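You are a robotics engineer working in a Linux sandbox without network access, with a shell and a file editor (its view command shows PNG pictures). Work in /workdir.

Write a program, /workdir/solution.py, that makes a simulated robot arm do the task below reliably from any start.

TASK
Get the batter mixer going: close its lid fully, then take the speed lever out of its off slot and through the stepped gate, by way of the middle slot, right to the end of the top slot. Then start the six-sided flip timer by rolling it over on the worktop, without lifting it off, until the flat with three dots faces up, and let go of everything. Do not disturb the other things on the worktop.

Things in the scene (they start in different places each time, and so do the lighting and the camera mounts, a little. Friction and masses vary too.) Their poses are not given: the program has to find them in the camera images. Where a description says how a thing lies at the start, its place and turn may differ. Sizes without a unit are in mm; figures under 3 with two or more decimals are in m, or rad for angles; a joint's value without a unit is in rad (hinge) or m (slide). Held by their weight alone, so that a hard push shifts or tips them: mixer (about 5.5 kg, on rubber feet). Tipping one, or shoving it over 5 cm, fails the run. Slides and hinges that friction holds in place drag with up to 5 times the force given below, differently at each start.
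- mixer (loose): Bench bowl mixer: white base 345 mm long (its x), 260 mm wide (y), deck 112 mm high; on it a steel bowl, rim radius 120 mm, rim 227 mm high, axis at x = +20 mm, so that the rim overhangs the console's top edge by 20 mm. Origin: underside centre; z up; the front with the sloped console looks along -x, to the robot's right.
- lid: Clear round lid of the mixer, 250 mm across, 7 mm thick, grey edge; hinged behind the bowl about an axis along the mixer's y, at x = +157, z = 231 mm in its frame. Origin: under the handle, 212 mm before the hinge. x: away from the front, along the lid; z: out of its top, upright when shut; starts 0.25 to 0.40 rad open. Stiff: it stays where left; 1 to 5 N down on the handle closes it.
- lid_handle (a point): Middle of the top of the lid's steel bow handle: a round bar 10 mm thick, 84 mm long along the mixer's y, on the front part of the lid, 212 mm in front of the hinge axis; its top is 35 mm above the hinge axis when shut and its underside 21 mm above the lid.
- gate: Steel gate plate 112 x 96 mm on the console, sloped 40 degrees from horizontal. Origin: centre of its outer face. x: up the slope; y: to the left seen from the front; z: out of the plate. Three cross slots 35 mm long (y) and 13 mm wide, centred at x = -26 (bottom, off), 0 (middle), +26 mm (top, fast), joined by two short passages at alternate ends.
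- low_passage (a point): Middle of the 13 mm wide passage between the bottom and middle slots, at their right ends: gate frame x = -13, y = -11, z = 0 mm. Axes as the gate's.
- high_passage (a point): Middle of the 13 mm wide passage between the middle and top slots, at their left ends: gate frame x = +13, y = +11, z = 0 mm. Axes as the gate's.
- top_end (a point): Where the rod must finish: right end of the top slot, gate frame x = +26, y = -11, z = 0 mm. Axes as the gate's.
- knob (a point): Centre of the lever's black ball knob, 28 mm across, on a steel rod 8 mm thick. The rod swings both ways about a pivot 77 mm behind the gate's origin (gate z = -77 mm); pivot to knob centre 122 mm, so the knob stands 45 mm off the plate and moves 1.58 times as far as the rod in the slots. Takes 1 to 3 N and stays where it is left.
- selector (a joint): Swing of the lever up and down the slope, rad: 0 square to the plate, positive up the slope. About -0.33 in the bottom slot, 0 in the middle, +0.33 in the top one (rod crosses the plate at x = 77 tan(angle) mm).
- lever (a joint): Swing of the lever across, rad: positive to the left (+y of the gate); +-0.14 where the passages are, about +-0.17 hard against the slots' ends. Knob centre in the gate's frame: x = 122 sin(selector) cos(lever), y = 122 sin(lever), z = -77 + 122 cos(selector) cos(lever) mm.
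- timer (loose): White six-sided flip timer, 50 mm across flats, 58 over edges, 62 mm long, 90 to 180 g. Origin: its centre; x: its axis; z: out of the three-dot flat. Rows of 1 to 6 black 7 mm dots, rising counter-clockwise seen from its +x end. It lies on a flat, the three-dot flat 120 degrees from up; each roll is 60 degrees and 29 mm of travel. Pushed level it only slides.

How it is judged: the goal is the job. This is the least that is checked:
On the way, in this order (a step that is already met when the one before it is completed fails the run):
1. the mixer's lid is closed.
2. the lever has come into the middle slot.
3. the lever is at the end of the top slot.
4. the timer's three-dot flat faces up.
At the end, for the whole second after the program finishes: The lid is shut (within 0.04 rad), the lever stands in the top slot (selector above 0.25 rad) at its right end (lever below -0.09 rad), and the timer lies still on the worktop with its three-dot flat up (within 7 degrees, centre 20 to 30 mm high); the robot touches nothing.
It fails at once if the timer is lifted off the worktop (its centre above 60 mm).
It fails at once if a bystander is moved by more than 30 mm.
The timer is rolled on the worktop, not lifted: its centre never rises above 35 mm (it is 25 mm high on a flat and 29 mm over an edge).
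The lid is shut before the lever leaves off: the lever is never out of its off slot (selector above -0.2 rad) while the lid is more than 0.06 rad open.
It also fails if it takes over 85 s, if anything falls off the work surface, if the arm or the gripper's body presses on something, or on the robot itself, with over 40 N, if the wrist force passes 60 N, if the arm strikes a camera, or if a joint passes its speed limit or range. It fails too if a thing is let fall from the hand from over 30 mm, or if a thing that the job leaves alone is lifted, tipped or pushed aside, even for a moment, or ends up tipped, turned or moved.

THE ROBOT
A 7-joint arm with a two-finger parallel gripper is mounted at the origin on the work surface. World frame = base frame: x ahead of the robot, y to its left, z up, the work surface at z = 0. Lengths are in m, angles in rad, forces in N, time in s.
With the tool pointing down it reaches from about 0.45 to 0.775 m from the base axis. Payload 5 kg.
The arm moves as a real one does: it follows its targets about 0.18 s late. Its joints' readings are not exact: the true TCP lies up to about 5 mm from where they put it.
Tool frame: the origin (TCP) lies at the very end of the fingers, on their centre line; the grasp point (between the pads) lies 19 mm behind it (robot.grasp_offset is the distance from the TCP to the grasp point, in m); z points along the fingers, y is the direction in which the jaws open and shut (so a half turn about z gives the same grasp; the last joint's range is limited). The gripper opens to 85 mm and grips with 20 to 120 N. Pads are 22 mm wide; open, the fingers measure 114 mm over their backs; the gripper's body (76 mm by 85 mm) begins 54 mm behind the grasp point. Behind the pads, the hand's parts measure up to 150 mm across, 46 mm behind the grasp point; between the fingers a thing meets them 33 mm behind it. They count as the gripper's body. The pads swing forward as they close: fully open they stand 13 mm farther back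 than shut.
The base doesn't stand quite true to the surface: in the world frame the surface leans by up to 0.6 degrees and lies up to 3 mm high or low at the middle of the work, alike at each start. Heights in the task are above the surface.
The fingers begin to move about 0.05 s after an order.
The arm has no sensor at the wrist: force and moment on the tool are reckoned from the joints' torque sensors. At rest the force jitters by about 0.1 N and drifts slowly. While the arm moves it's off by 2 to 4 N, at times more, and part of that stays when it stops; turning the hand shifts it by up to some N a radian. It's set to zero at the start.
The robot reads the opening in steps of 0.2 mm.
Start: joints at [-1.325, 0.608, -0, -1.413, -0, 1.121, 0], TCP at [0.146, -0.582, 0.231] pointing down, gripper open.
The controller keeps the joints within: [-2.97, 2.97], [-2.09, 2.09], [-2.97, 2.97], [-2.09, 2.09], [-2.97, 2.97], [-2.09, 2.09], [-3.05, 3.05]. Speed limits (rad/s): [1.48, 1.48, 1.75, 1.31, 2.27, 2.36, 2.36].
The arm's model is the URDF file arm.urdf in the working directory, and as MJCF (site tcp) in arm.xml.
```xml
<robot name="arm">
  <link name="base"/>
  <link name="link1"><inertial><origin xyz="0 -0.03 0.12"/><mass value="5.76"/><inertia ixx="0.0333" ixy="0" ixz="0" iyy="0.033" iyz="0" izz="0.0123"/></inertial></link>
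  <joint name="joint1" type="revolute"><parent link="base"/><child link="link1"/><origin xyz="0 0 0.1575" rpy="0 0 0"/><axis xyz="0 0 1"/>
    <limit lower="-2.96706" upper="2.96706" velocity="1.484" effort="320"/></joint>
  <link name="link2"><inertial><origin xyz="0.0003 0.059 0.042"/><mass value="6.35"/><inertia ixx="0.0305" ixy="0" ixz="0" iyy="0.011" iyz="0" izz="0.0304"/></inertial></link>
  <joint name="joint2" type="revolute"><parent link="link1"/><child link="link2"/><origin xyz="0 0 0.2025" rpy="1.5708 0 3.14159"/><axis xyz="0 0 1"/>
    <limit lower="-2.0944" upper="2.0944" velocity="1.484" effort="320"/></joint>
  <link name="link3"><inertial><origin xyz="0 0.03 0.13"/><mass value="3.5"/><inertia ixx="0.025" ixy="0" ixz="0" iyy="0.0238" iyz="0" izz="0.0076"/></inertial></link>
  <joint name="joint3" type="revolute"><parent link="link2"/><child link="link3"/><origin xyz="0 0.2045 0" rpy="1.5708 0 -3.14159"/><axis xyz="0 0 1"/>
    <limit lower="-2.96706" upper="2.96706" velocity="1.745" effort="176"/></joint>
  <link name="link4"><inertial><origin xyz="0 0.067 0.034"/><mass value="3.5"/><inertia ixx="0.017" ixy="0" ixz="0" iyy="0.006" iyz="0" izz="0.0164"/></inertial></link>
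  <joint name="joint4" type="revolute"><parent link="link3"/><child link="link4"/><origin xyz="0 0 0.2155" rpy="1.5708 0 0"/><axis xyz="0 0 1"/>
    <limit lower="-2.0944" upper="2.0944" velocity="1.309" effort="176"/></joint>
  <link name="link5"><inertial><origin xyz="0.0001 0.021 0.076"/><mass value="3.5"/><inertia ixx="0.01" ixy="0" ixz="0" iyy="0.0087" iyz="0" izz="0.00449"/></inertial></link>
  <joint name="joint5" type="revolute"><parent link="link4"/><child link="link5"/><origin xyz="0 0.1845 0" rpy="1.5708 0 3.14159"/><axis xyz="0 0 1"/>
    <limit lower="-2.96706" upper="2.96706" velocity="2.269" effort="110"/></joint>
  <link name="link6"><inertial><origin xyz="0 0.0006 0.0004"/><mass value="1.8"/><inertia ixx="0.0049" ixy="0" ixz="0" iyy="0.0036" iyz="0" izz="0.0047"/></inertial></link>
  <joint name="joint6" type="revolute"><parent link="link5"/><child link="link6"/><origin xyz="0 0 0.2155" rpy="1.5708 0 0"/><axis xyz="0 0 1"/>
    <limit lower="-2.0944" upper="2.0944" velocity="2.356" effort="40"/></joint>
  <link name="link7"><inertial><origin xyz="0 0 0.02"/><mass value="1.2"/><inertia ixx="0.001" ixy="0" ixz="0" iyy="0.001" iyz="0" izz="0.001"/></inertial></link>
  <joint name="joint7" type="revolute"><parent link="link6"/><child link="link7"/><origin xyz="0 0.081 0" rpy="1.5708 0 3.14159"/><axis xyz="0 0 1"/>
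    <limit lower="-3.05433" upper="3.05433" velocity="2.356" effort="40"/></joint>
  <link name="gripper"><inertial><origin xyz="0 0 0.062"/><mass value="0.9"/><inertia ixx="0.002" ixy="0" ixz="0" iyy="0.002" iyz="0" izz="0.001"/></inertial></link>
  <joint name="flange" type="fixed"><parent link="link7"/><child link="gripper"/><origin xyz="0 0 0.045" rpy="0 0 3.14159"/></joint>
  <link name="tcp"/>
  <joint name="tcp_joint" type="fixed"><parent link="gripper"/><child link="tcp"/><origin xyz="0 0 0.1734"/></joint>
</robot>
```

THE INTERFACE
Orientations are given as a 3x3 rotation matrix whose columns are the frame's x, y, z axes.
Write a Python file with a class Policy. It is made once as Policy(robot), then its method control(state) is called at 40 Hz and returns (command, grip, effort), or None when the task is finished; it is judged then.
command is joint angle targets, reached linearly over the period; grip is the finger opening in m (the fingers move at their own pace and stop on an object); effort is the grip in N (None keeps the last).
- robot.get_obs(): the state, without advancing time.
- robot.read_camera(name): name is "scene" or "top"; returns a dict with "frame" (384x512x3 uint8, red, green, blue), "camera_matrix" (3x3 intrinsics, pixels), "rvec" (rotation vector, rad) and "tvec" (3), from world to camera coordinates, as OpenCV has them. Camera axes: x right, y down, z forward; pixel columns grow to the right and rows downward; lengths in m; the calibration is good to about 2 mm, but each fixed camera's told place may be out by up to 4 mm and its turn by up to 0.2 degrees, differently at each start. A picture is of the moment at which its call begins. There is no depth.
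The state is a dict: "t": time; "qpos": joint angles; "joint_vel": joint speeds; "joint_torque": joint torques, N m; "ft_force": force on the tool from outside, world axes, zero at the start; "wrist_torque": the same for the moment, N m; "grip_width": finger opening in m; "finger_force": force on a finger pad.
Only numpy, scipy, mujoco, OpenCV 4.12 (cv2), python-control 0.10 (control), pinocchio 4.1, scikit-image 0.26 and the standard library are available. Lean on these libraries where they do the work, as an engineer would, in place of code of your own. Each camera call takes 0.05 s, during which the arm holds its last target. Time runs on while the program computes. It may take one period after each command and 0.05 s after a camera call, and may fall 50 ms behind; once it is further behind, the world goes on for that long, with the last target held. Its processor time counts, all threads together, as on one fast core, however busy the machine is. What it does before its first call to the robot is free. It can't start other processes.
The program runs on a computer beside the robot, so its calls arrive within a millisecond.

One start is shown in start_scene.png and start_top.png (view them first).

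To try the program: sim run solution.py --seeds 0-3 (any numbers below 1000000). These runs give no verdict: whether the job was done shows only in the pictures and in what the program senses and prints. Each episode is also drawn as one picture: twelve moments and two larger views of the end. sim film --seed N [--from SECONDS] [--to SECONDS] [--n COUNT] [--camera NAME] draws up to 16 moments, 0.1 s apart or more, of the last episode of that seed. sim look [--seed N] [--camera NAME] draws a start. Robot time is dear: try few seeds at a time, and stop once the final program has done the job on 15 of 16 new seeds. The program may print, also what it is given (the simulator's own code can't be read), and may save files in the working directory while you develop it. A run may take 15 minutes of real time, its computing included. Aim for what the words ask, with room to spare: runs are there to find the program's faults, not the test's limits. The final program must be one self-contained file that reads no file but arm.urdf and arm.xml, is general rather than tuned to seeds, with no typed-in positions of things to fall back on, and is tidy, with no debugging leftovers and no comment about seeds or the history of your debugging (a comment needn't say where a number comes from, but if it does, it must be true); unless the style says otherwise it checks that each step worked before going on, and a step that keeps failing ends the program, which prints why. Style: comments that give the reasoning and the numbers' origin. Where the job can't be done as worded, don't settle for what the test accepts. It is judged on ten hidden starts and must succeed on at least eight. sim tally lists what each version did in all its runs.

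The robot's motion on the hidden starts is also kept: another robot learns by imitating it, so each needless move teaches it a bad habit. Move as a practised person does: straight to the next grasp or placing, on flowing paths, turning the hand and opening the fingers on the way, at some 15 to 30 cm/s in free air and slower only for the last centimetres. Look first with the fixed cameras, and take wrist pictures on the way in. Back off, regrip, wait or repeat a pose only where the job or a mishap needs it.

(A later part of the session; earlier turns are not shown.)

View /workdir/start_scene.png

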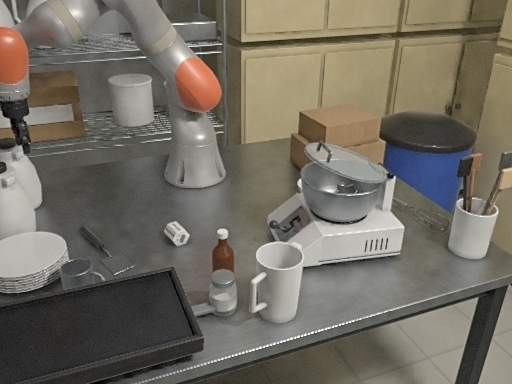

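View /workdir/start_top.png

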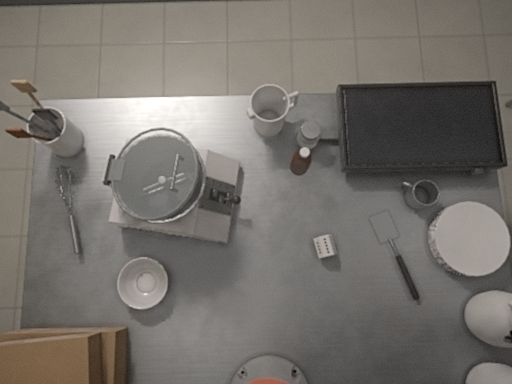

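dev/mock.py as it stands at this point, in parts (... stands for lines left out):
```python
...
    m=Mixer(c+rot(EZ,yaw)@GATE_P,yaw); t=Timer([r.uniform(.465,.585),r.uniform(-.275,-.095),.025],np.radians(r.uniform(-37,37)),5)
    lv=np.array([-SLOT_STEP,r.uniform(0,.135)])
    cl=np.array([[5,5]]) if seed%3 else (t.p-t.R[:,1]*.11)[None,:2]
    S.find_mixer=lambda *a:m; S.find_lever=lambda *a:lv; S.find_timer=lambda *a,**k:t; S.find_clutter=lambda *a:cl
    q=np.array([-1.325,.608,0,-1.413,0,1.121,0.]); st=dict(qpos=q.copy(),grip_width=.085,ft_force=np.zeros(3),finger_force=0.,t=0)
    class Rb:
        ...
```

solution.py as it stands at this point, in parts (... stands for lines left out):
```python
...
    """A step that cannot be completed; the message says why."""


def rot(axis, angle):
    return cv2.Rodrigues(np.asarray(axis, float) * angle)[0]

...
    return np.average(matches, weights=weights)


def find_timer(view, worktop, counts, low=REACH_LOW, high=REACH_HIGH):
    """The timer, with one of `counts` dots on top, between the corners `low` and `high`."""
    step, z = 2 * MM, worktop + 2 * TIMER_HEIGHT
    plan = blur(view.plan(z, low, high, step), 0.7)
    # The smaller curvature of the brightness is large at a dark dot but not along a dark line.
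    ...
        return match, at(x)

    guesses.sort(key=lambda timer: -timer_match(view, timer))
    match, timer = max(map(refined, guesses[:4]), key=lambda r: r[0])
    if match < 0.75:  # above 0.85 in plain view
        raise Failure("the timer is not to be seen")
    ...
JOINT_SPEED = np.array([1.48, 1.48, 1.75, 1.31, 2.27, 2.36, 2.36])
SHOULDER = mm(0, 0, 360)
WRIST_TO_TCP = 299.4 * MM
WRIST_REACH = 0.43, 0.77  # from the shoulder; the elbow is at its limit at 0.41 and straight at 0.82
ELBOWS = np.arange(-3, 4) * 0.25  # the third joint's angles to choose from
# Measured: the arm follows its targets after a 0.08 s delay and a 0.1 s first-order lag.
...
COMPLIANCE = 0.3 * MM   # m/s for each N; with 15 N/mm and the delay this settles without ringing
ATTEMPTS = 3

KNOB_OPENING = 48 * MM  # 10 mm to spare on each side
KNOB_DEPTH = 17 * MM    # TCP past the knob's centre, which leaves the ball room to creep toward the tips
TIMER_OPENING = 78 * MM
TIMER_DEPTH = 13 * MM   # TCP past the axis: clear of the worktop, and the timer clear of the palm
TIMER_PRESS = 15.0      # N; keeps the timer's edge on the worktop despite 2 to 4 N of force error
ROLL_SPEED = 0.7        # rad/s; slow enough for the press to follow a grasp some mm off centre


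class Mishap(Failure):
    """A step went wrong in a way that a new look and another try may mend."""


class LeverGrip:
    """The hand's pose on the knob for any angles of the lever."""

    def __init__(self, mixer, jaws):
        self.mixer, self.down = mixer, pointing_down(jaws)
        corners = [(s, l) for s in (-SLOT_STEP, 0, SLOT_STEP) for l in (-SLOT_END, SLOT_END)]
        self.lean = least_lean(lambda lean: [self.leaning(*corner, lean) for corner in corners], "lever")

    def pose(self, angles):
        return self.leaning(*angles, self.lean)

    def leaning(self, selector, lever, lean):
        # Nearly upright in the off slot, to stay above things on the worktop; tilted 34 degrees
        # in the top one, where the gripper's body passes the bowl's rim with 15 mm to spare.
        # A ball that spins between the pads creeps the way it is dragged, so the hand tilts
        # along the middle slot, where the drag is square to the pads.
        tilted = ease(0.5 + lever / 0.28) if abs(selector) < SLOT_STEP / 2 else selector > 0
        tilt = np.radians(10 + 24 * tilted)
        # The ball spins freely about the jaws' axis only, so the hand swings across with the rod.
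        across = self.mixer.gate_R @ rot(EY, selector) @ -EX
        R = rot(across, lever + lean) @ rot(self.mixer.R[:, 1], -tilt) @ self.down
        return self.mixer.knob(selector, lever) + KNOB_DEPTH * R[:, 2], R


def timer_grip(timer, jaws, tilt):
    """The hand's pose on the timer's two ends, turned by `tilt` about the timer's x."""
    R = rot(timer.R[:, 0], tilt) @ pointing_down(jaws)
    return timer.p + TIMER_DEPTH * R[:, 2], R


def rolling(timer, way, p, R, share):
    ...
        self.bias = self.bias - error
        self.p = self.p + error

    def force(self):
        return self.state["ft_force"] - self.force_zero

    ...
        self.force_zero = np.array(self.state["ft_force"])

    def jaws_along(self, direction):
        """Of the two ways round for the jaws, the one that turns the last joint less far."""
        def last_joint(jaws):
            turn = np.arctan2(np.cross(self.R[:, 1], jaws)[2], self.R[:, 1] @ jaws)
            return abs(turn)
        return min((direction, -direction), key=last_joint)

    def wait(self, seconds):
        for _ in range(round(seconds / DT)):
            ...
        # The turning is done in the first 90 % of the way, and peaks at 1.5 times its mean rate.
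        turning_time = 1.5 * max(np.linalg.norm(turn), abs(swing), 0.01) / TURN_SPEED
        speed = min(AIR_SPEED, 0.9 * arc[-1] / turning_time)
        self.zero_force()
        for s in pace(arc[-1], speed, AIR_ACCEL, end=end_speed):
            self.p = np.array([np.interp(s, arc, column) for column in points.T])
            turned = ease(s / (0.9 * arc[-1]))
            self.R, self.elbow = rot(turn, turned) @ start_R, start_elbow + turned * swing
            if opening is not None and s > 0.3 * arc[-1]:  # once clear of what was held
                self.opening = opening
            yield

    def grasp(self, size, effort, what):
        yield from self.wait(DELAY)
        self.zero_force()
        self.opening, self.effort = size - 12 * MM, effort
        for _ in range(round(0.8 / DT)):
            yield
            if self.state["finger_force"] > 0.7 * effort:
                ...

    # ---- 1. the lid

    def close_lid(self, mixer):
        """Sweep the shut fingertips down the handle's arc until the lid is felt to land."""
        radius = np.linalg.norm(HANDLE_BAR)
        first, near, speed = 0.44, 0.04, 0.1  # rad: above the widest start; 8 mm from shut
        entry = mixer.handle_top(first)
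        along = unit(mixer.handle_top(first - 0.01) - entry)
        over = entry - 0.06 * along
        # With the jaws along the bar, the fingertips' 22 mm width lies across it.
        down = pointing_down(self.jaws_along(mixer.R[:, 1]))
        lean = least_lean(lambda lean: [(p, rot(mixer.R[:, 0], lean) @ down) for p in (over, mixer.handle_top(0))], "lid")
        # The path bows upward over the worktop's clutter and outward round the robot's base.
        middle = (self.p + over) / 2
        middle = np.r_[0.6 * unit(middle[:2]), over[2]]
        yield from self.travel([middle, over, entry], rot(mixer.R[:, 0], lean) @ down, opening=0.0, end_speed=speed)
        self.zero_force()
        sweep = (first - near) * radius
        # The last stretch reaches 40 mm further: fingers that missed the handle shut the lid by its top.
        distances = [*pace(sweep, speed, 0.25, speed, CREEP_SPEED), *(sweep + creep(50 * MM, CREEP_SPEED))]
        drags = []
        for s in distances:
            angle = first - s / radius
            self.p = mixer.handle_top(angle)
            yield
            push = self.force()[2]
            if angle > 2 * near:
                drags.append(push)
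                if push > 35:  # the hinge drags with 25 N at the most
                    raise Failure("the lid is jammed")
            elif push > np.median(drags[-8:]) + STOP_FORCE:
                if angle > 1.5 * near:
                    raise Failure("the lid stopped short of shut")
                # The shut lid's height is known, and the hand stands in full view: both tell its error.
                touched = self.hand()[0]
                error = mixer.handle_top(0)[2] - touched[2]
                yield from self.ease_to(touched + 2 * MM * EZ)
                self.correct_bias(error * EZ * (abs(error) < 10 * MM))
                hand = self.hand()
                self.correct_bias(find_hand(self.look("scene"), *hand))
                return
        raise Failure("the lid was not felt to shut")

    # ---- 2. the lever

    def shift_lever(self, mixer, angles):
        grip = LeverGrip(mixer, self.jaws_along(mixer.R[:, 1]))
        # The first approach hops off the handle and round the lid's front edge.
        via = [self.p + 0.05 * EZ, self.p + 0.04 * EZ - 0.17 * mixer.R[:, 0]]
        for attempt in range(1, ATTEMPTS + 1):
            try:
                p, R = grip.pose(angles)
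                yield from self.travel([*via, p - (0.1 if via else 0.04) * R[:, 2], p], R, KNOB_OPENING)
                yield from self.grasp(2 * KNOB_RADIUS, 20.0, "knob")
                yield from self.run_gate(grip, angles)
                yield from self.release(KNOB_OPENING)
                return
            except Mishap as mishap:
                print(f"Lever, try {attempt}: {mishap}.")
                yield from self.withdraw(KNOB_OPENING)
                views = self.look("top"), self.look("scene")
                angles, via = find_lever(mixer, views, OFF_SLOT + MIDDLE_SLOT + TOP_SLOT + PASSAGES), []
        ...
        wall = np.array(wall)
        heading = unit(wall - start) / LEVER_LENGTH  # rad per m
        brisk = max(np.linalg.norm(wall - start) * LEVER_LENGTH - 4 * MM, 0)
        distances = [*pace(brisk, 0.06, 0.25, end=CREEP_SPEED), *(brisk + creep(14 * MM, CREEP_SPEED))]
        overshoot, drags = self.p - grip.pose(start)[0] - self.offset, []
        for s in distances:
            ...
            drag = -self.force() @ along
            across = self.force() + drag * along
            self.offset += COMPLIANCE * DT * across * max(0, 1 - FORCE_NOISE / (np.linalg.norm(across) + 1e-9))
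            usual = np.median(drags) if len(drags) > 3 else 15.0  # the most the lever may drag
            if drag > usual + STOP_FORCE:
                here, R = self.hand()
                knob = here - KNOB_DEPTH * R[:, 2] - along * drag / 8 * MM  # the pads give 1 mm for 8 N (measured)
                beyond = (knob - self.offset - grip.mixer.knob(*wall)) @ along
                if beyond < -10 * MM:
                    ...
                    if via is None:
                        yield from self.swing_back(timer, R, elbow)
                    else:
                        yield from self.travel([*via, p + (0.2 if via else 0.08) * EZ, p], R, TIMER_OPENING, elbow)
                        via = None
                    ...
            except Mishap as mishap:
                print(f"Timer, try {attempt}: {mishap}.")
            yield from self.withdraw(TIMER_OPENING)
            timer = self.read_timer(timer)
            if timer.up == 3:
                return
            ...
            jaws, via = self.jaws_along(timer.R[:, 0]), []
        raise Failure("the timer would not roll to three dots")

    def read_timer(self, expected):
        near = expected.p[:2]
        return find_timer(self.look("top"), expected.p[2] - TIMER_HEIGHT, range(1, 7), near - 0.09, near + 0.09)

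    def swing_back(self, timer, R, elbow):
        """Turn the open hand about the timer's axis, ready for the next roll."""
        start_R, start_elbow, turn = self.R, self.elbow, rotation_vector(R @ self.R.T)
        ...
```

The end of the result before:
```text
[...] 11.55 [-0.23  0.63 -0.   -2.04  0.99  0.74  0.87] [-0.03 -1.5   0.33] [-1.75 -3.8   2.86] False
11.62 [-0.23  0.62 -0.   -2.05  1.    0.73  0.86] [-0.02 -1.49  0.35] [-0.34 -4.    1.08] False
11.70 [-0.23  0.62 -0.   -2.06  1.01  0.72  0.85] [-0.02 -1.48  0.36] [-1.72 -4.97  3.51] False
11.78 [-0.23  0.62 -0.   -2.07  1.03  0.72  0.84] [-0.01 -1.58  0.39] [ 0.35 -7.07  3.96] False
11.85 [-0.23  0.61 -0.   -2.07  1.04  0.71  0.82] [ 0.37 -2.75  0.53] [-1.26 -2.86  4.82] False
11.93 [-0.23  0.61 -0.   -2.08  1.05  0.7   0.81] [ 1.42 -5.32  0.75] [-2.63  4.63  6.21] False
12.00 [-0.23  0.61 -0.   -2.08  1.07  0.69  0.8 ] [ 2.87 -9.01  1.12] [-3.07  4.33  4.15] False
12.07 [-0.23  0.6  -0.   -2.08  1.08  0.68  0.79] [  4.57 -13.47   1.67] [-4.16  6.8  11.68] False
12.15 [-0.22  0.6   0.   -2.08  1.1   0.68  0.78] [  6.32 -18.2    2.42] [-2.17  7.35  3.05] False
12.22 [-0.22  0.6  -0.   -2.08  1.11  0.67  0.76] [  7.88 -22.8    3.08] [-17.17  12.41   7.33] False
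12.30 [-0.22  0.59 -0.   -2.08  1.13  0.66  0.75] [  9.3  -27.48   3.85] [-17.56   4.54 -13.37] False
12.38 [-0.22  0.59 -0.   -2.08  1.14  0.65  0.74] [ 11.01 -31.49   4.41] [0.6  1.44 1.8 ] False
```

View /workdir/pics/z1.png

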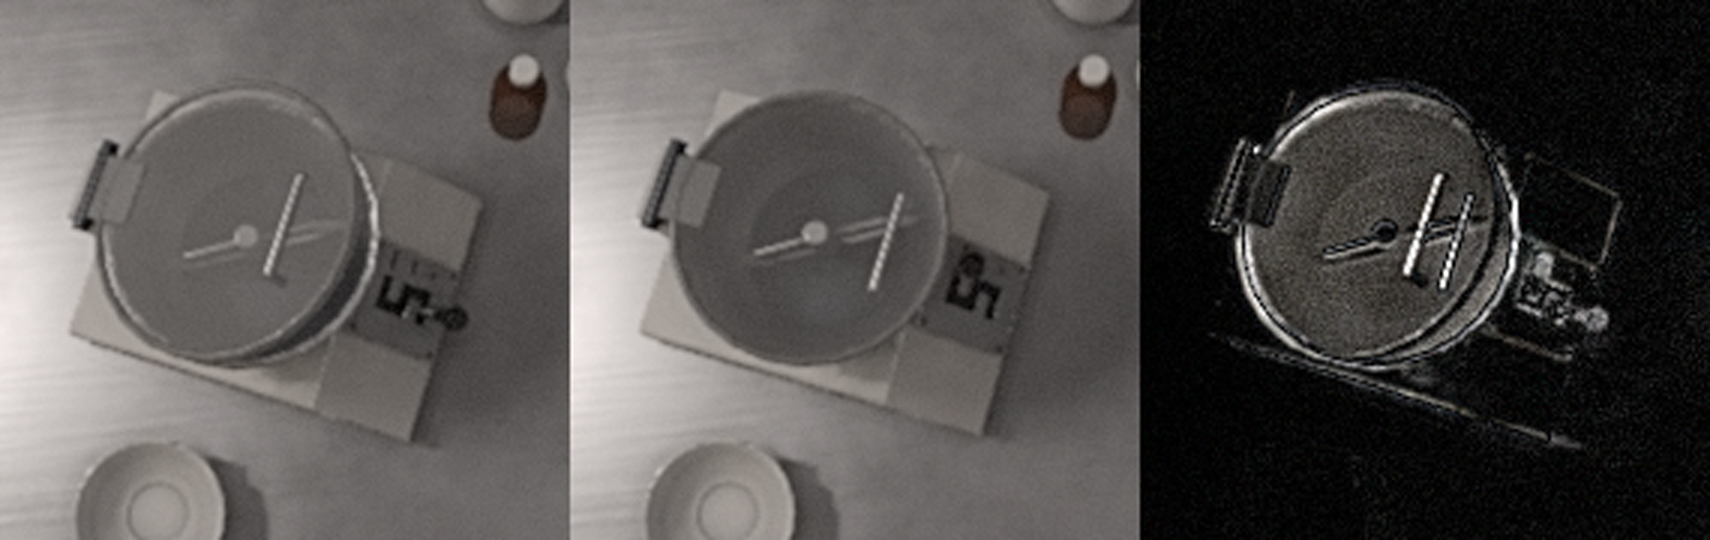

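```bash
cd /workdir; python - <<'E'
s=open('solution.py').read()
def rep(a,b):
    global s
    assert s.count(a)==1,a
    s=s.replace(a,b)
def between(a,b,new):
    global s
    i=s.index(a); j=s.index(b,i) if b else len(s)
    s=s[:i]+new+s[j:]
s='''"""Shut the mixer's lid, take its lever through the gate, and roll the flip timer to three dots.

The mixer and the timer are found by fitting their known shapes to the fixed cameras' pictures.
Cameras and joints are each some mm off, so every contact is finished by feel:
  1. the shut fingertips follow the handle's arc until the lid lands;
  2. the knob is held and run from wall to wall of the gate;
  3. the timer is held by its ends and tipped over one edge at a time, pressed on the worktop.
"""
'''+s
rep("WRIST_REACH = 0.43, 0.77","WRIST_REACH = 0.44, 0.77")
between("class LeverGrip","def timer_grip",'''class LeverGrip:
    """The hand's pose on the knob for any angles of the lever."""

    def __init__(self, mixer, jaws):
        self.mixer, self.down = mixer, pointing_down(jaws)
        # Going up the gate, the ball spins between the pads and creeps back by 2 to 7 mm in all
        # (measured). So it starts 3 mm ahead of the middle of their 22 mm, and 17 mm from their tips.
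        self.ball_in_hand = 3 * MM * (mixer.R[:, 0] @ self.down) - 17 * MM * EZ
        corners = [(s, l) for s in (-SLOT_STEP, 0, SLOT_STEP) for l in (-SLOT_END, SLOT_END)]
        self.lean = least_lean(lambda lean: [self.leaning(*corner, lean) for corner in corners], "lever")

    def pose(self, angles):
        return self.leaning(*angles, self.lean)

    def leaning(self, selector, lever, lean):
        # Nearly upright in the off slot, to stay above things on the worktop; tilted 34 degrees
        # in the top one, where the gripper's body passes the bowl's rim with 15 mm to spare.
        # The tilting is done along the middle slot: there the drag is square to the pads,
        # so the spin makes no creep.
        tilted = np.clip(0.5 + lever / 0.28, 0, 1) if abs(selector) < SLOT_STEP / 2 else selector > 0
        tilt = np.radians(10 + 24 * tilted)
        # The ball spins freely about the jaws' axis only, so the hand swings across with the rod.
        across = self.mixer.gate_R @ rot(EY, selector) @ -EX
        swing = np.clip(lever, -SLOT_END, SLOT_END) + lean
        R = rot(across, swing) @ rot(self.mixer.R[:, 1], -tilt) @ self.down
        return self.mixer.knob(selector, lever) - R @ self.ball_in_hand, R


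''')
between("KNOB_DEPTH =","TIMER_OPENING","KNOB_RELEASE = 40 * MM  # no wider, as the leaning fingers would near the plate\n")
rep("here - KNOB_DEPTH * R[:, 2] - along * drag / 8 * MM  # the pads give 1 mm for 8 N (measured)","here + R @ grip.ball_in_hand - along * drag / 8 * MM  # it gives 1 mm for 8 N (measured)")
rep("yield from self.release(KNOB_OPENING)","yield from self.release(KNOB_RELEASE)")
rep("yield from self.withdraw(KNOB_OPENING)","yield from self.withdraw(KNOB_RELEASE)")
rep("pace(brisk, 0.06, 0.25, end=CREEP_SPEED)","pace(brisk, 0.05, 0.25, end=CREEP_SPEED)")
rep("else 15.0  # the most the lever may drag","else 10.0  # at first, let any drag up to 15 N pass")
rep('''        self.zero_force()
        for s in pace(arc[-1], speed, AIR_ACCEL, end=end_speed):
            self.p = np.array([np.interp(s, arc, column) for column in points.T])
''','''        for s in pace(arc[-1], speed, AIR_ACCEL, end=end_speed):
            last, self.p = self.p, np.array([np.interp(s, arc, column) for column in points.T])
            # Unzeroed, the force reads up to about 10 N in free air.
            if self.state["ft_force"] @ unit(last - self.p + 1e-9) > 25:
                self.p = self.hand()[0]
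                raise Mishap("the hand ran into something")
''')
between("    def close_lid","    # ---- 2. the lever",'''    def close_lid(self, mixer):
        entry = mixer.handle_top(LID_ENTRY)
        over = entry + 0.06 * unit(mixer.handle_top(LID_ENTRY + 0.01) - entry)
        # With the jaws along the bar, the fingertips' 22 mm width lies across it.
        down = pointing_down(self.jaws_along(mixer.R[:, 1]))
        lean = least_lean(lambda lean: [(p, rot(mixer.R[:, 0], lean) @ down) for p in (over, mixer.handle_top(0))], "lid")
        R = rot(mixer.R[:, 0], lean) @ down
        # The first approach bows up over the worktop's clutter and out round the robot's base.
        via = [np.r_[0.6 * unit((self.p + over)[:2]), over[2]]]
        for attempt in range(1, ATTEMPTS + 1):
            try:
                yield from self.travel([*via, over, entry], R, opening=0.0, end_speed=LID_SPEED)
                yield from self.press_lid(mixer)
                self.sight_hand()
                return
            except Mishap as mishap:
                print(f"Lid, try {attempt}: {mishap}.")
                yield from self.travel([self.p + 0.05 * EZ, over], self.R)
                yield from self.wait(DELAY)
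                self.sight_hand()
                via = []
        raise Failure("the lid would not shut")

    def press_lid(self, mixer):
        """Sweep the shut fingertips down the handle's arc until the lid is felt to land."""
        radius = np.linalg.norm(HANDLE_BAR)
        shut = LID_ENTRY * radius
        brisk = shut - 8 * MM  # the height is known to within this
        distances = [*pace(brisk, LID_SPEED, 0.25, LID_SPEED, CREEP_SPEED), *(brisk + creep(20 * MM, CREEP_SPEED))]
        self.zero_force()
        drags = []
        for s in distances:
            self.p = mixer.handle_top(LID_ENTRY - s / radius)
            yield
            push = self.force()[2]
            if s < brisk - 5 * MM:
                drags.append(push)
                if push > 30:  # the hinge drags with 25 N at the most
                    raise Mishap("the lid is jammed")
            elif push > np.median(drags[-8:]) + STOP_FORCE:
                touched = self.hand()[0]
                error = mixer.handle_top(0)[2] - touched[2]
                if error < -10 * MM:
                    raise Mishap("the lid stopped short of shut")
                yield from self.ease_to(touched + 2 * MM * EZ)
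                self.correct_bias(error * EZ)  # the shut handle's height is known
                return
        raise Mishap("the lid was not felt to land")

''')
rep('''    def force(self):''','''    def sight_hand(self):
        """Correct the bias by a picture of the hand, which must not be moving sideways."""
        p, R = self.hand()
        self.correct_bias(find_hand(self.look("scene"), p, R))

    def force(self):''')
rep("KNOB_OPENING = 48","LID_ENTRY = 0.44        # rad: 8 mm above the handle at the widest start\nLID_SPEED = 0.1\nKNOB_OPENING = 48")
rep('''        """Of the two ways round for the jaws, the one that turns the last joint less far."""
        def last_joint(jaws):
            turn = np.arctan2(np.cross(self.R[:, 1], jaws)[2], self.R[:, 1] @ jaws)
            return abs(turn)
        return min((direction, -direction), key=last_joint)
''','''        """Of the two ways round for the jaws, the one that needs less turning."""
        return direction if direction @ self.R[:, 1] > 0 else -direction
''')
rep('''def find_timer(view, worktop, counts, low=REACH_LOW, high=REACH_HIGH):
    """The timer, with one of `counts` dots on top, between the corners `low` and `high`."""
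''','''def find_timer(view, worktop, counts, expected=None):
    """The timer, with one of `counts` dots on top: anywhere in reach, or near the `expected` one."""
    low, high = (expected.p[:2] - 0.09, expected.p[:2] + 0.09) if expected else (REACH_LOW, REACH_HIGH)
''')
rep("max(map(refined, guesses[:4]), key","max(map(refined, guesses[:4] + ([expected] if expected else [])), key")
between("    def read_timer","    def swing_back","")
rep("timer = self.read_timer(timer)",'timer = find_timer(self.look("top"), timer.p[2] - TIMER_HEIGHT, range(1, 7), expected=timer)')
rep('''class Mishap(Failure):
    """A step went wrong in a way that a new look and another try may mend."""


''','')
rep('''def rot(axis''','''class Mishap(Failure):
    """A step went wrong in a way that a new look and another try may mend."""


def rot(axis''')
open('solution.py','w').write(s)
for f in('dev/mock.py','dev/plot.py'):
    s=open(f).read()
    s=s.replace("KNOB_DEPTH",".017").replace("S.find_timer=lambda *a,**k:t","S.find_timer=lambda *a,**k:k.get('expected',t)")
    open(f,'w').write(s)
E
cd dev;  OMP_NUM_THREADS=1 python mock.py | tail -n +24; cat ../solution.py | sed -n '/^# -* the arm/,$p'
```

```text
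spd [0.57 0.61 0.69 0.78 0.8 ]
    53 0.8 (['turn_timer', 'swing_back'], 6) [0.57 0.13] [ 0.58 -0.26 12.32 58.46]
    61 0.798 (['turn_timer', 'swing_back'], 4) [0.61 0.17] [ 0.55 -0.2  36.8  73.35]
    22 0.795 (['turn_timer', 'swing_back'], 4) [0.51 0.07] [ 0.54 -0.19 36.09 73.02]
    82 0.793 (['turn_timer', 'swing_back'], 3) [0.68 0.09] [ 0.58 -0.2  32.49 98.9 ]
lim [0.08 0.08 0.15 0.38 0.49]
    2 0.076 (['turn_timer', 'travel'], 3) [0.52 0.2 ] [ 0.48 -0.17 16.91 68.73]
    39 0.076 (['turn_timer', 'travel'], 3) [0.58 0.08] [ 0.5  -0.17 21.56 78.57]
    20 0.078 (['run_gate', 'slide'], 3) [0.55 0.08] [  0.53  -0.2  -31.7   69.48]
    32 0.079 (['turn_timer', 'travel'], 3) [0.56 0.13] [ 0.5  -0.15 34.95 64.57]
clr [0.02 0.02 0.02 0.02 0.02]
    25 0.015 ['run_gate', 'slide'] [0.47 0.1 ] [  0.51  -0.27 -22.71  64.59]
    44 0.015 ['run_gate', 'slide'] [0.5  0.14] [ 0.58 -0.25 26.44 63.03]
    3 0.015 ['run_gate', 'slide'] [0.5 0.2] [ 0.53 -0.26 -4.95 61.51]
    75 0.015 ['run_gate', 'slide'] [0.49 0.18] [ 0.55 -0.11 18.61 66.74]
slow [ 0.   0.   0.   6.1 16. ]
    82 16 (['turn_timer', 'swing_back'], 3) [0.68 0.09] [ 0.58 -0.2  32.49 98.9 ]
    44 11 (['turn_timer', 'swing_back'], 4) [0.5  0.14] [ 0.58 -0.25 26.44 63.03]
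    88 10 (['run_gate', 'slide'], 4) [0.58 0.18] [  0.55  -0.16 -27.95  66.46]
    11 9 (['turn_timer', 'swing_back'], 4) [0.54 0.17] [ 0.47 -0.25 31.69 63.27]
t [24.57 24.9  25.37 25.9  26.35]
    91 26.35 (['run_gate', 'slide'], 4) [0.62 0.2 ] [ 0.5  -0.12 29.94 69.61]
    93 26.3 (['turn_timer', 'swing_back'], 6) [0.63 0.13] [  0.52  -0.16 -32.8   98.41]
    57 26.225 (['run_gate', 'slide'], 4) [0.59 0.2 ] [  0.51  -0.2  -25.42  86.05]
    42 26.2 (['turn_timer', 'swing_back'], 4) [0.59 0.2 ] [ 0.55 -0.26 35.2  89.73]
pl [0.01 0.01 0.02 0.02 0.02]
    25 0.007 ['turn_timer', 'travel'] [0.47 0.1 ] [  0.51  -0.27 -22.71  64.59]
    44 0.009 ['turn_timer', 'travel'] [0.5  0.14] [ 0.58 -0.25 26.44 63.03]
    3 0.009 ['turn_timer', 'travel'] [0.5 0.2] [ 0.53 -0.26 -4.95 61.51]
    75 0.009 ['turn_timer', 'travel'] [0.49 0.18] [ 0.55 -0.11 18.61 66.74]
# ------------------------------------------------------------------- the arm

JOINT_RANGE = np.array([2.97, 2.09, 2.97, 2.09, 2.97, 2.09, 3.05])
JOINT_SPEED = np.array([1.48, 1.48, 1.75, 1.31, 2.27, 2.36, 2.36])
SHOULDER = mm(0, 0, 360)
WRIST_TO_TCP = 299.4 * MM
WRIST_REACH = 0.44, 0.77  # from the shoulder; the elbow is at its limit at 0.41 and straight at 0.82
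ELBOWS = np.arange(-3, 4) * 0.25  # the third joint's angles to choose from
# Measured: the arm follows its targets after a 0.08 s delay and a 0.1 s first-order lag.
# Commanding ahead by the speed times LEAD cancels the lag; the delay remains.
LEAD = 0.09
DELAY = 0.125  # with the control period, s


class Kinematics:
    def __init__(self):
        self.model = mujoco.MjModel.from_xml_path("arm.xml")
        self.data = mujoco.MjData(self.model)

    def forward(self, q):
        self.data.qpos[:] = q
        mujoco.mj_kinematics(self.model, self.data)
        return self.data.site_xpos[0].copy(), self.data.site_xmat[0].reshape(3, 3).copy()

    def inverse(self, p, R, elbow, q):
        """The joints for a pose close to that of q, with the redundant third joint at `elbow`."""
        q, J = q.copy(), np.zeros((6, 7))
        q[2] = elbow
        for _ in range(3):
            now_p, now_R = self.forward(q)
            mujoco.mj_comPos(self.model, self.data)
            mujoco.mj_jacSite(self.model, self.data, J[:3], J[3:], 0)
            J[:, 2] = 0
            error = np.r_[p - now_p, rotation_vector(R @ now_R.T)]
            q += J.T @ np.linalg.solve(J @ J.T + 1e-5 * np.eye(6), error)
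        return q

    def rehearse(self, q, p, R, elbow):
        """The joints at eight even steps of a straight move from q."""
        start_p, start_R = self.forward(q)
        turn, path = rotation_vector(R @ start_R.T), [q]
        for u in np.linspace(0, 1, 9)[1:]:
            path.append(self.inverse(start_p + u * (p - start_p), rot(turn, u) @ start_R,
                                     q[2] + u * (elbow - q[2]), path[-1]))
        return path

    def elbow_for_stroke(self, q, start, end):
        """The elbow that suits going to the pose `start` and turning the hand to `end`.

        Tilting the hand low over the worktop can line it up with the forearm, where the
        wrist joints would have to whirl; swinging the elbow aside avoids that.
        """
        def seconds(path):  # if it were all as hard on some joint as its worst step
            return (len(path) - 1) * np.max(np.abs(np.diff(path, axis=0)) / JOINT_SPEED)

        def strain(elbow):
            approach = self.rehearse(q, *start, elbow)
            stroke = self.rehearse(approach[-1], *end, elbow)
            beyond = np.max(np.abs(stroke) - (JOINT_RANGE - 0.02), initial=0)
            # Up to 0.75 s is easy going, and then the elbow may as well stay put.
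            return max(seconds(stroke), 0.6 * seconds(approach), 0.75) + 0.1 * abs(elbow - q[2]) + 100 * beyond

        return min(ELBOWS, key=strain)

    def elbow_for_view(self, q, p, R, eye, target):
        """The nearest elbow with which the arm, its hand at p, R, doesn't hide `target` from `eye`."""
        def merit(elbow):
            self.forward(self.rehearse(q, p, R, elbow)[-1])
            upper, bend, lower = self.data.xpos[[2, 4, 6]]
            arm = np.r_[np.linspace(upper, bend, 12), np.linspace(bend, lower, 12)]
            gap = np.linalg.norm(np.cross(arm - target, unit(eye - target)), axis=1).min()
            return min(gap, 0.12), -abs(elbow - q[2])  # half the arm's and the target's width

        return max(ELBOWS, key=merit)


def rotation_vector(R):
    return Rotation.from_matrix(R).as_rotvec()


def pointing_down(jaws):
    """The tool's frame when it points down with its jaws opening along a level direction."""
    return np.c_[np.cross(jaws, -EZ), jaws, -EZ]


def wrist(p, R):
    return p - WRIST_TO_TCP * R[:, 2]


def in_reach(p, R):
    return WRIST_REACH[0] < np.linalg.norm(wrist(p, R) - SHOULDER) < WRIST_REACH[1]


def least_lean(poses, what):
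    """The smallest sideways lean of the hand for which all of `poses(lean)` are in reach."""
    for lean in sorted(np.radians(np.arange(-30, 31, 3)), key=abs):
        if all(in_reach(*pose) for pose in poses(lean)):
            return lean
    raise Failure(f"the {what} is out of reach")


def ease(u):
    u = np.clip(u, 0, 1)
    return u * u * (3 - 2 * u)


def pace(length, speed, accel, start=0.0, end=0.0):
    """The distance covered after each period, speeding up from `start` and slowing to `end`."""
    s, v = 0.0, start
    while s < length:
        braking = np.sqrt((accel * DT / 2) ** 2 + end ** 2 + 2 * accel * (length - s)) - accel * DT / 2
        v = min(v + accel * DT, speed, max(braking, end, 2 * MM))
        s = min(s + v * DT, length)
        yield s


def creep(length, speed):
    return np.arange(1, length / (speed * DT)) * speed * DT


# ------------------------------------------------------------------- the job

AIR_SPEED, AIR_ACCEL = 0.3, 0.45
TURN_SPEED = 0.9        # rad/s, the hand's fastest turning in the air
CREEP_SPEED = 12 * MM   # the arm is about 15 N/mm stiff (measured): 0.1 s of delay adds 18 N
FORCE_NOISE = 2.0       # N, while the arm moves
STOP_FORCE = 3 * FORCE_NOISE  # over the running drag
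COMPLIANCE = 0.3 * MM   # m/s for each N; with 15 N/mm and the delay this settles without ringing
ATTEMPTS = 3

LID_ENTRY = 0.44        # rad: 8 mm above the handle at the widest start
LID_SPEED = 0.1
KNOB_OPENING = 48 * MM  # 10 mm to spare on each side
KNOB_RELEASE = 40 * MM  # no wider, as the leaning fingers would near the plate
TIMER_OPENING = 78 * MM
TIMER_DEPTH = 13 * MM   # TCP past the axis: clear of the worktop, and the timer clear of the palm
TIMER_PRESS = 15.0      # N; keeps the timer's edge on the worktop despite 2 to 4 N of force error
ROLL_SPEED = 0.7        # rad/s; slow enough for the press to follow a grasp some mm off centre


class LeverGrip:
    """The hand's pose on the knob for any angles of the lever."""

    def __init__(self, mixer, jaws):
        self.mixer, self.down = mixer, pointing_down(jaws)
        # Going up the gate, the ball spins between the pads and creeps back by 2 to 7 mm in all
        # (measured). So it starts 3 mm ahead of the middle of their 22 mm, and 17 mm from their tips.
        self.ball_in_hand = 3 * MM * (mixer.R[:, 0] @ self.down) - 17 * MM * EZ
        corners = [(s, l) for s in (-SLOT_STEP, 0, SLOT_STEP) for l in (-SLOT_END, SLOT_END)]
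        self.lean = least_lean(lambda lean: [self.leaning(*corner, lean) for corner in corners], "lever")

    def pose(self, angles):
        return self.leaning(*angles, self.lean)

    def leaning(self, selector, lever, lean):
        # Nearly upright in the off slot, to stay above things on the worktop; tilted 34 degrees
        # in the top one, where the gripper's body passes the bowl's rim with 15 mm to spare.
        # The tilting is done along the middle slot: there the drag is square to the pads,
        # so the spin makes no creep.
        tilted = np.clip(0.5 + lever / 0.28, 0, 1) if abs(selector) < SLOT_STEP / 2 else selector > 0
        tilt = np.radians(10 + 24 * tilted)
        # The ball spins freely about the jaws' axis only, so the hand swings across with the rod.
        across = self.mixer.gate_R @ rot(EY, selector) @ -EX
        swing = np.clip(lever, -SLOT_END, SLOT_END) + lean
        R = rot(across, swing) @ rot(self.mixer.R[:, 1], -tilt) @ self.down
        return self.mixer.knob(selector, lever) - R @ self.ball_in_hand, R


def timer_grip(timer, jaws, tilt):
    """The hand's pose on the timer's two ends, turned by `tilt` about the timer's x."""
    R = rot(timer.R[:, 0], tilt) @ pointing_down(jaws)
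    return timer.p + TIMER_DEPTH * R[:, 2], R


def rolling(timer, way, p, R, share):
    """Where a pose that is fixed to the timer has got to after this share of a roll."""
    edge = timer.p - way * TIMER_SIDE / 2 * timer.R[:, 1] - TIMER_HEIGHT * EZ
    turn = rot(timer.R[:, 0], way * share * np.pi / 3)
    return edge + turn @ (p - edge), turn @ R


def choose_tilt(timer, way, jaws, mixer, clutter):
    """The hand's tilt at the start of a roll: 30 degrees back, unless something is in the way."""
    local = (clutter - timer.p[:2]) @ timer.R[:2, :2]
    ahead = -way * local[np.abs(local[:, 0]) < 60 * MM, 1]  # in the lane of the gripper's body
    room_behind = -ahead[ahead < 0].max(initial=-1.0)
    room_ahead = ahead[ahead > 0].min(initial=1.0) - TIMER_SIDE

    def overhang(tilt):  # how far out the body (40 mm to its side) is lower than a mug or jar
        return 95 * MM * np.tan(tilt) + 40 * MM / np.cos(tilt)

    def merit(back):
        poses = (timer_grip(timer, jaws, -way * back),
                 timer_grip(timer.rolled(way), jaws, way * (np.pi / 3 - back)))
        bowl = min(np.linalg.norm((wrist(*pose) - mixer.point(BOWL_AXIS))[:2]) for pose in poses)
        possible = all(in_reach(*pose) for pose in poses) and bowl > LID_RADIUS + 0.11  # the wrist's bulk
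        room = min(room_behind - overhang(back), room_ahead - overhang(np.pi / 3 - back), 20 * MM)
        return possible, room, -abs(back - np.pi / 6)

    back = max(np.radians(np.arange(5, 46, 5)), key=merit)
    if not merit(back)[0]:
        raise Failure("there is no room to roll the timer")
    return -way * back


class Policy:
    """The job is written as a generator: each step sets the hand's target and yields a period."""

    def __init__(self, robot):
        self.kinematics = Kinematics()
        self.robot = robot
        self.state = robot.get_obs()
        self.q = self.q_goal = np.array(self.state["qpos"])
        self.p, self.R = self.kinematics.forward(self.q)
        self.elbow = self.q[2]
        self.opening, self.effort = self.state["grip_width"], 20.0
        self.force_zero = np.zeros(3)
        self.bias = np.zeros(3)  # from where the cameras see a thing to where the joints put the hand on it
        self.script = self.run()

    def control(self, state):
        self.state = state
        if self.q is self.q_goal:
            if next(self.script, "finished"):
                return None
            self.q_goal = self.kinematics.inverse(self.p + self.bias, self.R, self.elbow, self.q)
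        # A step too fast for a joint is spread over several periods.
        step = self.q_goal - self.q
        periods = np.ceil(np.max(np.abs(step) / (0.8 * JOINT_SPEED * DT)))
        step = step / max(periods, 1)
        self.q = self.q + step if periods > 1 else self.q_goal
        limit = JOINT_RANGE - 0.01
        return np.clip(self.q + step * LEAD / DT, -limit, limit), self.opening, self.effort

    def run(self):
        try:
            shots = [self.robot.read_camera(name) for name in ("top", "scene")]
            self.top, self.scene = top, scene = [View(shot) for shot in shots]
            mixer = find_mixer(top, scene)
            lever = find_lever(mixer, (top, scene), OFF_SLOT)
            timer = find_timer(top, mixer.p[2], counts=(1, 5))  # the three is 120 degrees from up
            timer = triangulate_timer(timer, top, scene)
            clutter = find_clutter(top, timer)
            yield from self.close_lid(mixer)
            yield from self.shift_lever(mixer, lever)
            yield from self.turn_timer(timer, mixer, clutter)
            print("Done: lid shut, lever at the end of the top slot, three dots up.")
        except Failure as failure:
            print(f"Stopped: {failure}.")

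    # ---- senses and simple motions

    def look(self, name):
        view = self.top if name == "top" else self.scene
        view.refresh(self.robot.read_camera(name))
        return view

    def hand(self):
        p, R = self.kinematics.forward(self.state["qpos"])
        return p - self.bias, R

    def correct_bias(self, error):
        """Allow for the hand being `error` off from where it was thought to be, without moving it."""
        self.bias = self.bias - error
        self.p = self.p + error

    def sight_hand(self):
        """Correct the bias by a picture of the hand, which must not be moving sideways."""
        p, R = self.hand()
        self.correct_bias(find_hand(self.look("scene"), p, R))

    def force(self):
        return self.state["ft_force"] - self.force_zero

    def zero_force(self):
        """The reading shifts by several N with the arm's pose, so it is zeroed before each contact."""
        self.force_zero = np.array(self.state["ft_force"])

    def jaws_along(self, direction):
        """Of the two ways round for the jaws, the one that needs less turning."""
        return direction if direction @ self.R[:, 1] > 0 else -direction

    def wait(self, seconds):
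        for _ in range(round(seconds / DT)):
            yield

    def ease_to(self, p):
        """Take the pressure off a contact by a move of a few mm."""
        for self.p in np.linspace(self.p, p, 5)[1:]:
            yield

    def travel(self, controls, R, opening=None, elbow=None, end_speed=0.0):
        """Fly along the Bezier curve with these further control points, turning to R on the way."""
        points = BPoly(np.array([self.p, *controls])[:, None], [0, 1])(np.linspace(0, 1, 400))
        arc = np.r_[0, np.cumsum(np.linalg.norm(np.diff(points, axis=0), axis=1))]
        start_R, turn = self.R, rotation_vector(R @ self.R.T)
        start_elbow, swing = self.elbow, 0.0 if elbow is None else elbow - self.elbow
        # The turning is done in the first 90 % of the way, and peaks at 1.5 times its mean rate.
        turning_time = 1.5 * max(np.linalg.norm(turn), abs(swing), 0.01) / TURN_SPEED
        speed = min(AIR_SPEED, 0.9 * arc[-1] / turning_time)
        for s in pace(arc[-1], speed, AIR_ACCEL, end=end_speed):
            last, self.p = self.p, np.array([np.interp(s, arc, column) for column in points.T])
            # Unzeroed, the force reads up to about 10 N in free air.
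            if self.state["ft_force"] @ unit(last - self.p + 1e-9) > 25:
                self.p = self.hand()[0]
                raise Mishap("the hand ran into something")
            turned = ease(s / (0.9 * arc[-1]))
            self.R, self.elbow = rot(turn, turned) @ start_R, start_elbow + turned * swing
            if opening is not None and s > 0.3 * arc[-1]:  # once clear of what was held
                self.opening = opening
            yield

    def grasp(self, size, effort, what):
        yield from self.wait(DELAY)
        self.zero_force()
        self.opening, self.effort = size - 12 * MM, effort
        for _ in range(round(0.8 / DT)):
            yield
            if self.state["finger_force"] > 0.7 * effort:
                break
        self.check_grip(size, what)

    def check_grip(self, size, what):
        if abs(self.state["grip_width"] - size) > 5 * MM:
            raise Mishap(f"the {what} is not between the fingers")

    def release(self, opening):
        self.opening = opening
        for _ in range(round(0.5 / DT)):
            yield
            if self.state["grip_width"] > opening - 6 * MM:
                break

    def withdraw(self, opening):
        """Let go and move far enough out for the top camera to see what was held."""
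        yield from self.release(opening)
        p = self.p - 0.08 * self.R[:, 2] + 0.03 * EZ
        elbow = self.kinematics.elbow_for_view(self.q, p, self.R, self.top.eye, self.p)
        yield from self.travel([p], self.R, elbow=elbow)
        yield from self.wait(DELAY)

    # ---- 1. the lid

    def close_lid(self, mixer):
        entry = mixer.handle_top(LID_ENTRY)
        over = entry + 0.06 * unit(mixer.handle_top(LID_ENTRY + 0.01) - entry)
        # With the jaws along the bar, the fingertips' 22 mm width lies across it.
        down = pointing_down(self.jaws_along(mixer.R[:, 1]))
        lean = least_lean(lambda lean: [(p, rot(mixer.R[:, 0], lean) @ down) for p in (over, mixer.handle_top(0))], "lid")
        R = rot(mixer.R[:, 0], lean) @ down
        # The first approach bows up over the worktop's clutter and out round the robot's base.
        via = [np.r_[0.6 * unit((self.p + over)[:2]), over[2]]]
        for attempt in range(1, ATTEMPTS + 1):
            try:
                yield from self.travel([*via, over, entry], R, opening=0.0, end_speed=LID_SPEED)
                yield from self.press_lid(mixer)
                self.sight_hand()
                return
            except Mishap as mishap:
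                print(f"Lid, try {attempt}: {mishap}.")
                yield from self.travel([self.p + 0.05 * EZ, over], self.R)
                yield from self.wait(DELAY)
                self.sight_hand()
                via = []
        raise Failure("the lid would not shut")

    def press_lid(self, mixer):
        """Sweep the shut fingertips down the handle's arc until the lid is felt to land."""
        radius = np.linalg.norm(HANDLE_BAR)
        shut = LID_ENTRY * radius
        brisk = shut - 8 * MM  # the height is known to within this
        distances = [*pace(brisk, LID_SPEED, 0.25, LID_SPEED, CREEP_SPEED), *(brisk + creep(20 * MM, CREEP_SPEED))]
        self.zero_force()
        drags = []
        for s in distances:
            self.p = mixer.handle_top(LID_ENTRY - s / radius)
            yield
            push = self.force()[2]
            if s < brisk - 5 * MM:
                drags.append(push)
                if push > 30:  # the hinge drags with 25 N at the most
                    raise Mishap("the lid is jammed")
            elif push > np.median(drags[-8:]) + STOP_FORCE:
                touched = self.hand()[0]
                error = mixer.handle_top(0)[2] - touched[2]
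                if error < -10 * MM:
                    raise Mishap("the lid stopped short of shut")
                yield from self.ease_to(touched + 2 * MM * EZ)
                self.correct_bias(error * EZ)  # the shut handle's height is known
                return
        raise Mishap("the lid was not felt to land")

    # ---- 2. the lever

    def shift_lever(self, mixer, angles):
        grip = LeverGrip(mixer, self.jaws_along(mixer.R[:, 1]))
        # The first approach hops off the handle and round the lid's front edge.
        via = [self.p + 0.05 * EZ, self.p + 0.04 * EZ - 0.17 * mixer.R[:, 0]]
        for attempt in range(1, ATTEMPTS + 1):
            try:
                p, R = grip.pose(angles)
                yield from self.travel([*via, p - (0.1 if via else 0.04) * R[:, 2], p], R, KNOB_OPENING)
                yield from self.grasp(2 * KNOB_RADIUS, 20.0, "knob")
                yield from self.run_gate(grip, angles)
                yield from self.release(KNOB_RELEASE)
                return
            except Mishap as mishap:
                print(f"Lever, try {attempt}: {mishap}.")
                yield from self.withdraw(KNOB_RELEASE)
                views = self.look("top"), self.look("scene")
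                angles, via = find_lever(mixer, views, OFF_SLOT + MIDDLE_SLOT + TOP_SLOT + PASSAGES), []
        raise Failure("the lever would not go through the gate")

    def run_gate(self, grip, angles):
        """Across each slot and up the passage at its end, from wherever the lever stands.

        Each stretch ends by feel at a wall, which takes out the cameras' error and the ball's
        creep in the pads. The next runs 2 mm off that wall, and so stays wide of the inner corner.
        """
        self.offset = np.zeros(3)  # of the hand from its planned poses
        sideways = {}
        for slot in range(int(np.floor((angles[0] + 2 * SLOT_PLAY) / SLOT_STEP)), 2):
            side = 1 if slot == 0 else -1
            angles = yield from self.slide(grip, angles, (slot * SLOT_STEP + SLOT_PLAY - 0.018, side * SLOT_END))
            sideways[side] = self.offset @ grip.mixer.R[:, 1]
            if slot < 1:
                angles = yield from self.slide(grip, angles, ((slot + 1) * SLOT_STEP + SLOT_PLAY, side * (SLOT_END - 0.018)))
        yield from self.ease_to(grip.pose(angles)[0] + self.offset)
        # The slots' ends also tell the hand's error along the scene camera's line of sight.
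        sight = unit((self.scene.eye - grip.mixer.gate) * [1, 1, 0])
        self.correct_bias(-np.mean(list(sideways.values())) * sight * (sight @ grip.mixer.R[:, 1]))

    def slide(self, grip, start, wall):
        """Move the held knob until it stops at about the angles `wall`, giving way to side forces."""
        wall = np.array(wall)
        heading = unit(wall - start) / LEVER_LENGTH  # rad per m
        brisk = max(np.linalg.norm(wall - start) * LEVER_LENGTH - 4 * MM, 0)
        distances = [*pace(brisk, 0.05, 0.25, end=CREEP_SPEED), *(brisk + creep(14 * MM, CREEP_SPEED))]
        overshoot, drags = self.p - grip.pose(start)[0] - self.offset, []
        for s in distances:
            angles = start + heading * s
            p, self.R = grip.pose(angles)
            overshoot = 0.75 * overshoot  # what is left of the push on the last wall
            self.p = p + self.offset + overshoot
            yield
            self.check_grip(2 * KNOB_RADIUS, "knob")
            along = unit(grip.mixer.knob(*(angles + heading * MM)) - grip.mixer.knob(*angles))
            drag = -self.force() @ along
            across = self.force() + drag * along
            self.offset += COMPLIANCE * DT * across * max(0, 1 - FORCE_NOISE / (np.linalg.norm(across) + 1e-9))
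            usual = np.median(drags) if len(drags) > 3 else 10.0  # at first, let any drag up to 15 N pass
            if drag > usual + STOP_FORCE:
                here, R = self.hand()
                knob = here + R @ grip.ball_in_hand - along * drag / 8 * MM  # it gives 1 mm for 8 N (measured)
                beyond = (knob - self.offset - grip.mixer.knob(*wall)) @ along
                if beyond < -10 * MM:
                    raise Mishap("the lever stopped short")
                self.offset += beyond * along
                return wall
            if s > 8 * MM:
                drags.append(drag)
        raise Mishap("the gate's wall was not felt")

    # ---- 3. the timer

    def turn_timer(self, timer, mixer, clutter):
        jaws = self.jaws_along(timer.R[:, 0])
        # The first approach backs off the knob and arcs high enough to clear bottles and jars.
        via = [self.p - 0.09 * self.R[:, 2]]
        for attempt in range(1, ATTEMPTS + 1):
            try:
                while timer.up != 3:
                    way = timer.way_to_three()
                    tilt = choose_tilt(timer, way, jaws, mixer, clutter)
                    p, R = timer_grip(timer, jaws, tilt)
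                    elbow = self.kinematics.elbow_for_stroke(self.q, (p, R), rolling(timer, way, p, R, 1))
                    if via is None:
                        yield from self.swing_back(timer, R, elbow)
                    else:
                        yield from self.travel([*via, p + (0.2 if via else 0.08) * EZ, p], R, TIMER_OPENING, elbow)
                        via = None
                    yield from self.grasp(TIMER_LENGTH, 50.0, "timer")
                    timer = yield from self.roll(timer, way)
                    yield from self.release(TIMER_OPENING)
            except Mishap as mishap:
                print(f"Timer, try {attempt}: {mishap}.")
            yield from self.withdraw(TIMER_OPENING)
            timer = find_timer(self.look("top"), timer.p[2] - TIMER_HEIGHT, range(1, 7), expected=timer)
            if timer.up == 3:
                return
            print(f"Timer, try {attempt}: {timer.up} dots are up.")
            jaws, via = self.jaws_along(timer.R[:, 0]), []
        raise Failure("the timer would not roll to three dots")

    def swing_back(self, timer, R, elbow):
        """Turn the open hand about the timer's axis, ready for the next roll."""
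        start_R, start_elbow, turn = self.R, self.elbow, rotation_vector(R @ self.R.T)
        centre, angle = self.p - TIMER_DEPTH * self.R[:, 2], np.linalg.norm(turn)
        for turned in pace(angle, TURN_SPEED, 3.0):
            u = turned / angle
            self.R, self.elbow = rot(turn, u) @ start_R, start_elbow + u * (elbow - start_elbow)
            self.p = centre + u * (timer.p - centre) + TIMER_DEPTH * self.R[:, 2]
            yield

    def roll(self, timer, way):
        """Tip the held timer over its leading bottom edge, pressing that edge on the worktop."""
        start, height, off_centre, done = (self.p, self.R), 0.0, 0.0, 0.0
        turning = list(pace(np.pi / 3, ROLL_SPEED, 1.5))
        for turned in [0.0] * 5 + turning + [np.pi / 3] * 5:  # the press builds up first; the arm arrives late
            p, self.R = rolling(timer, way, *start, turned / (np.pi / 3))
            # If the timer is held off centre, the hand must rise or sink by that much for each
            # radian. The height it gives way by teaches it this offset within about 0.4 rad.
            give = COMPLIANCE * DT * (self.force()[2] - TIMER_PRESS)
            off_centre += give / 0.4 * (0 < turned < np.pi / 3)
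            height += give + off_centre * (turned - done)
            self.p, done = p + height * EZ, turned
            yield
            self.check_grip(TIMER_LENGTH, "timer")
            if abs(height) > 10 * MM:
                raise Mishap("the timer does not rest on the worktop")
        # The height given, less the press's 1 mm, shows that the timer lies off its supposed place.
        # The smallest offset that accounts for it is 30 degrees from level.
        rolled = timer.rolled(way)
        rolled.p += (height + MM) * (0.5 * EZ - 0.87 * way * timer.R[:, 1])
        return rolled
```

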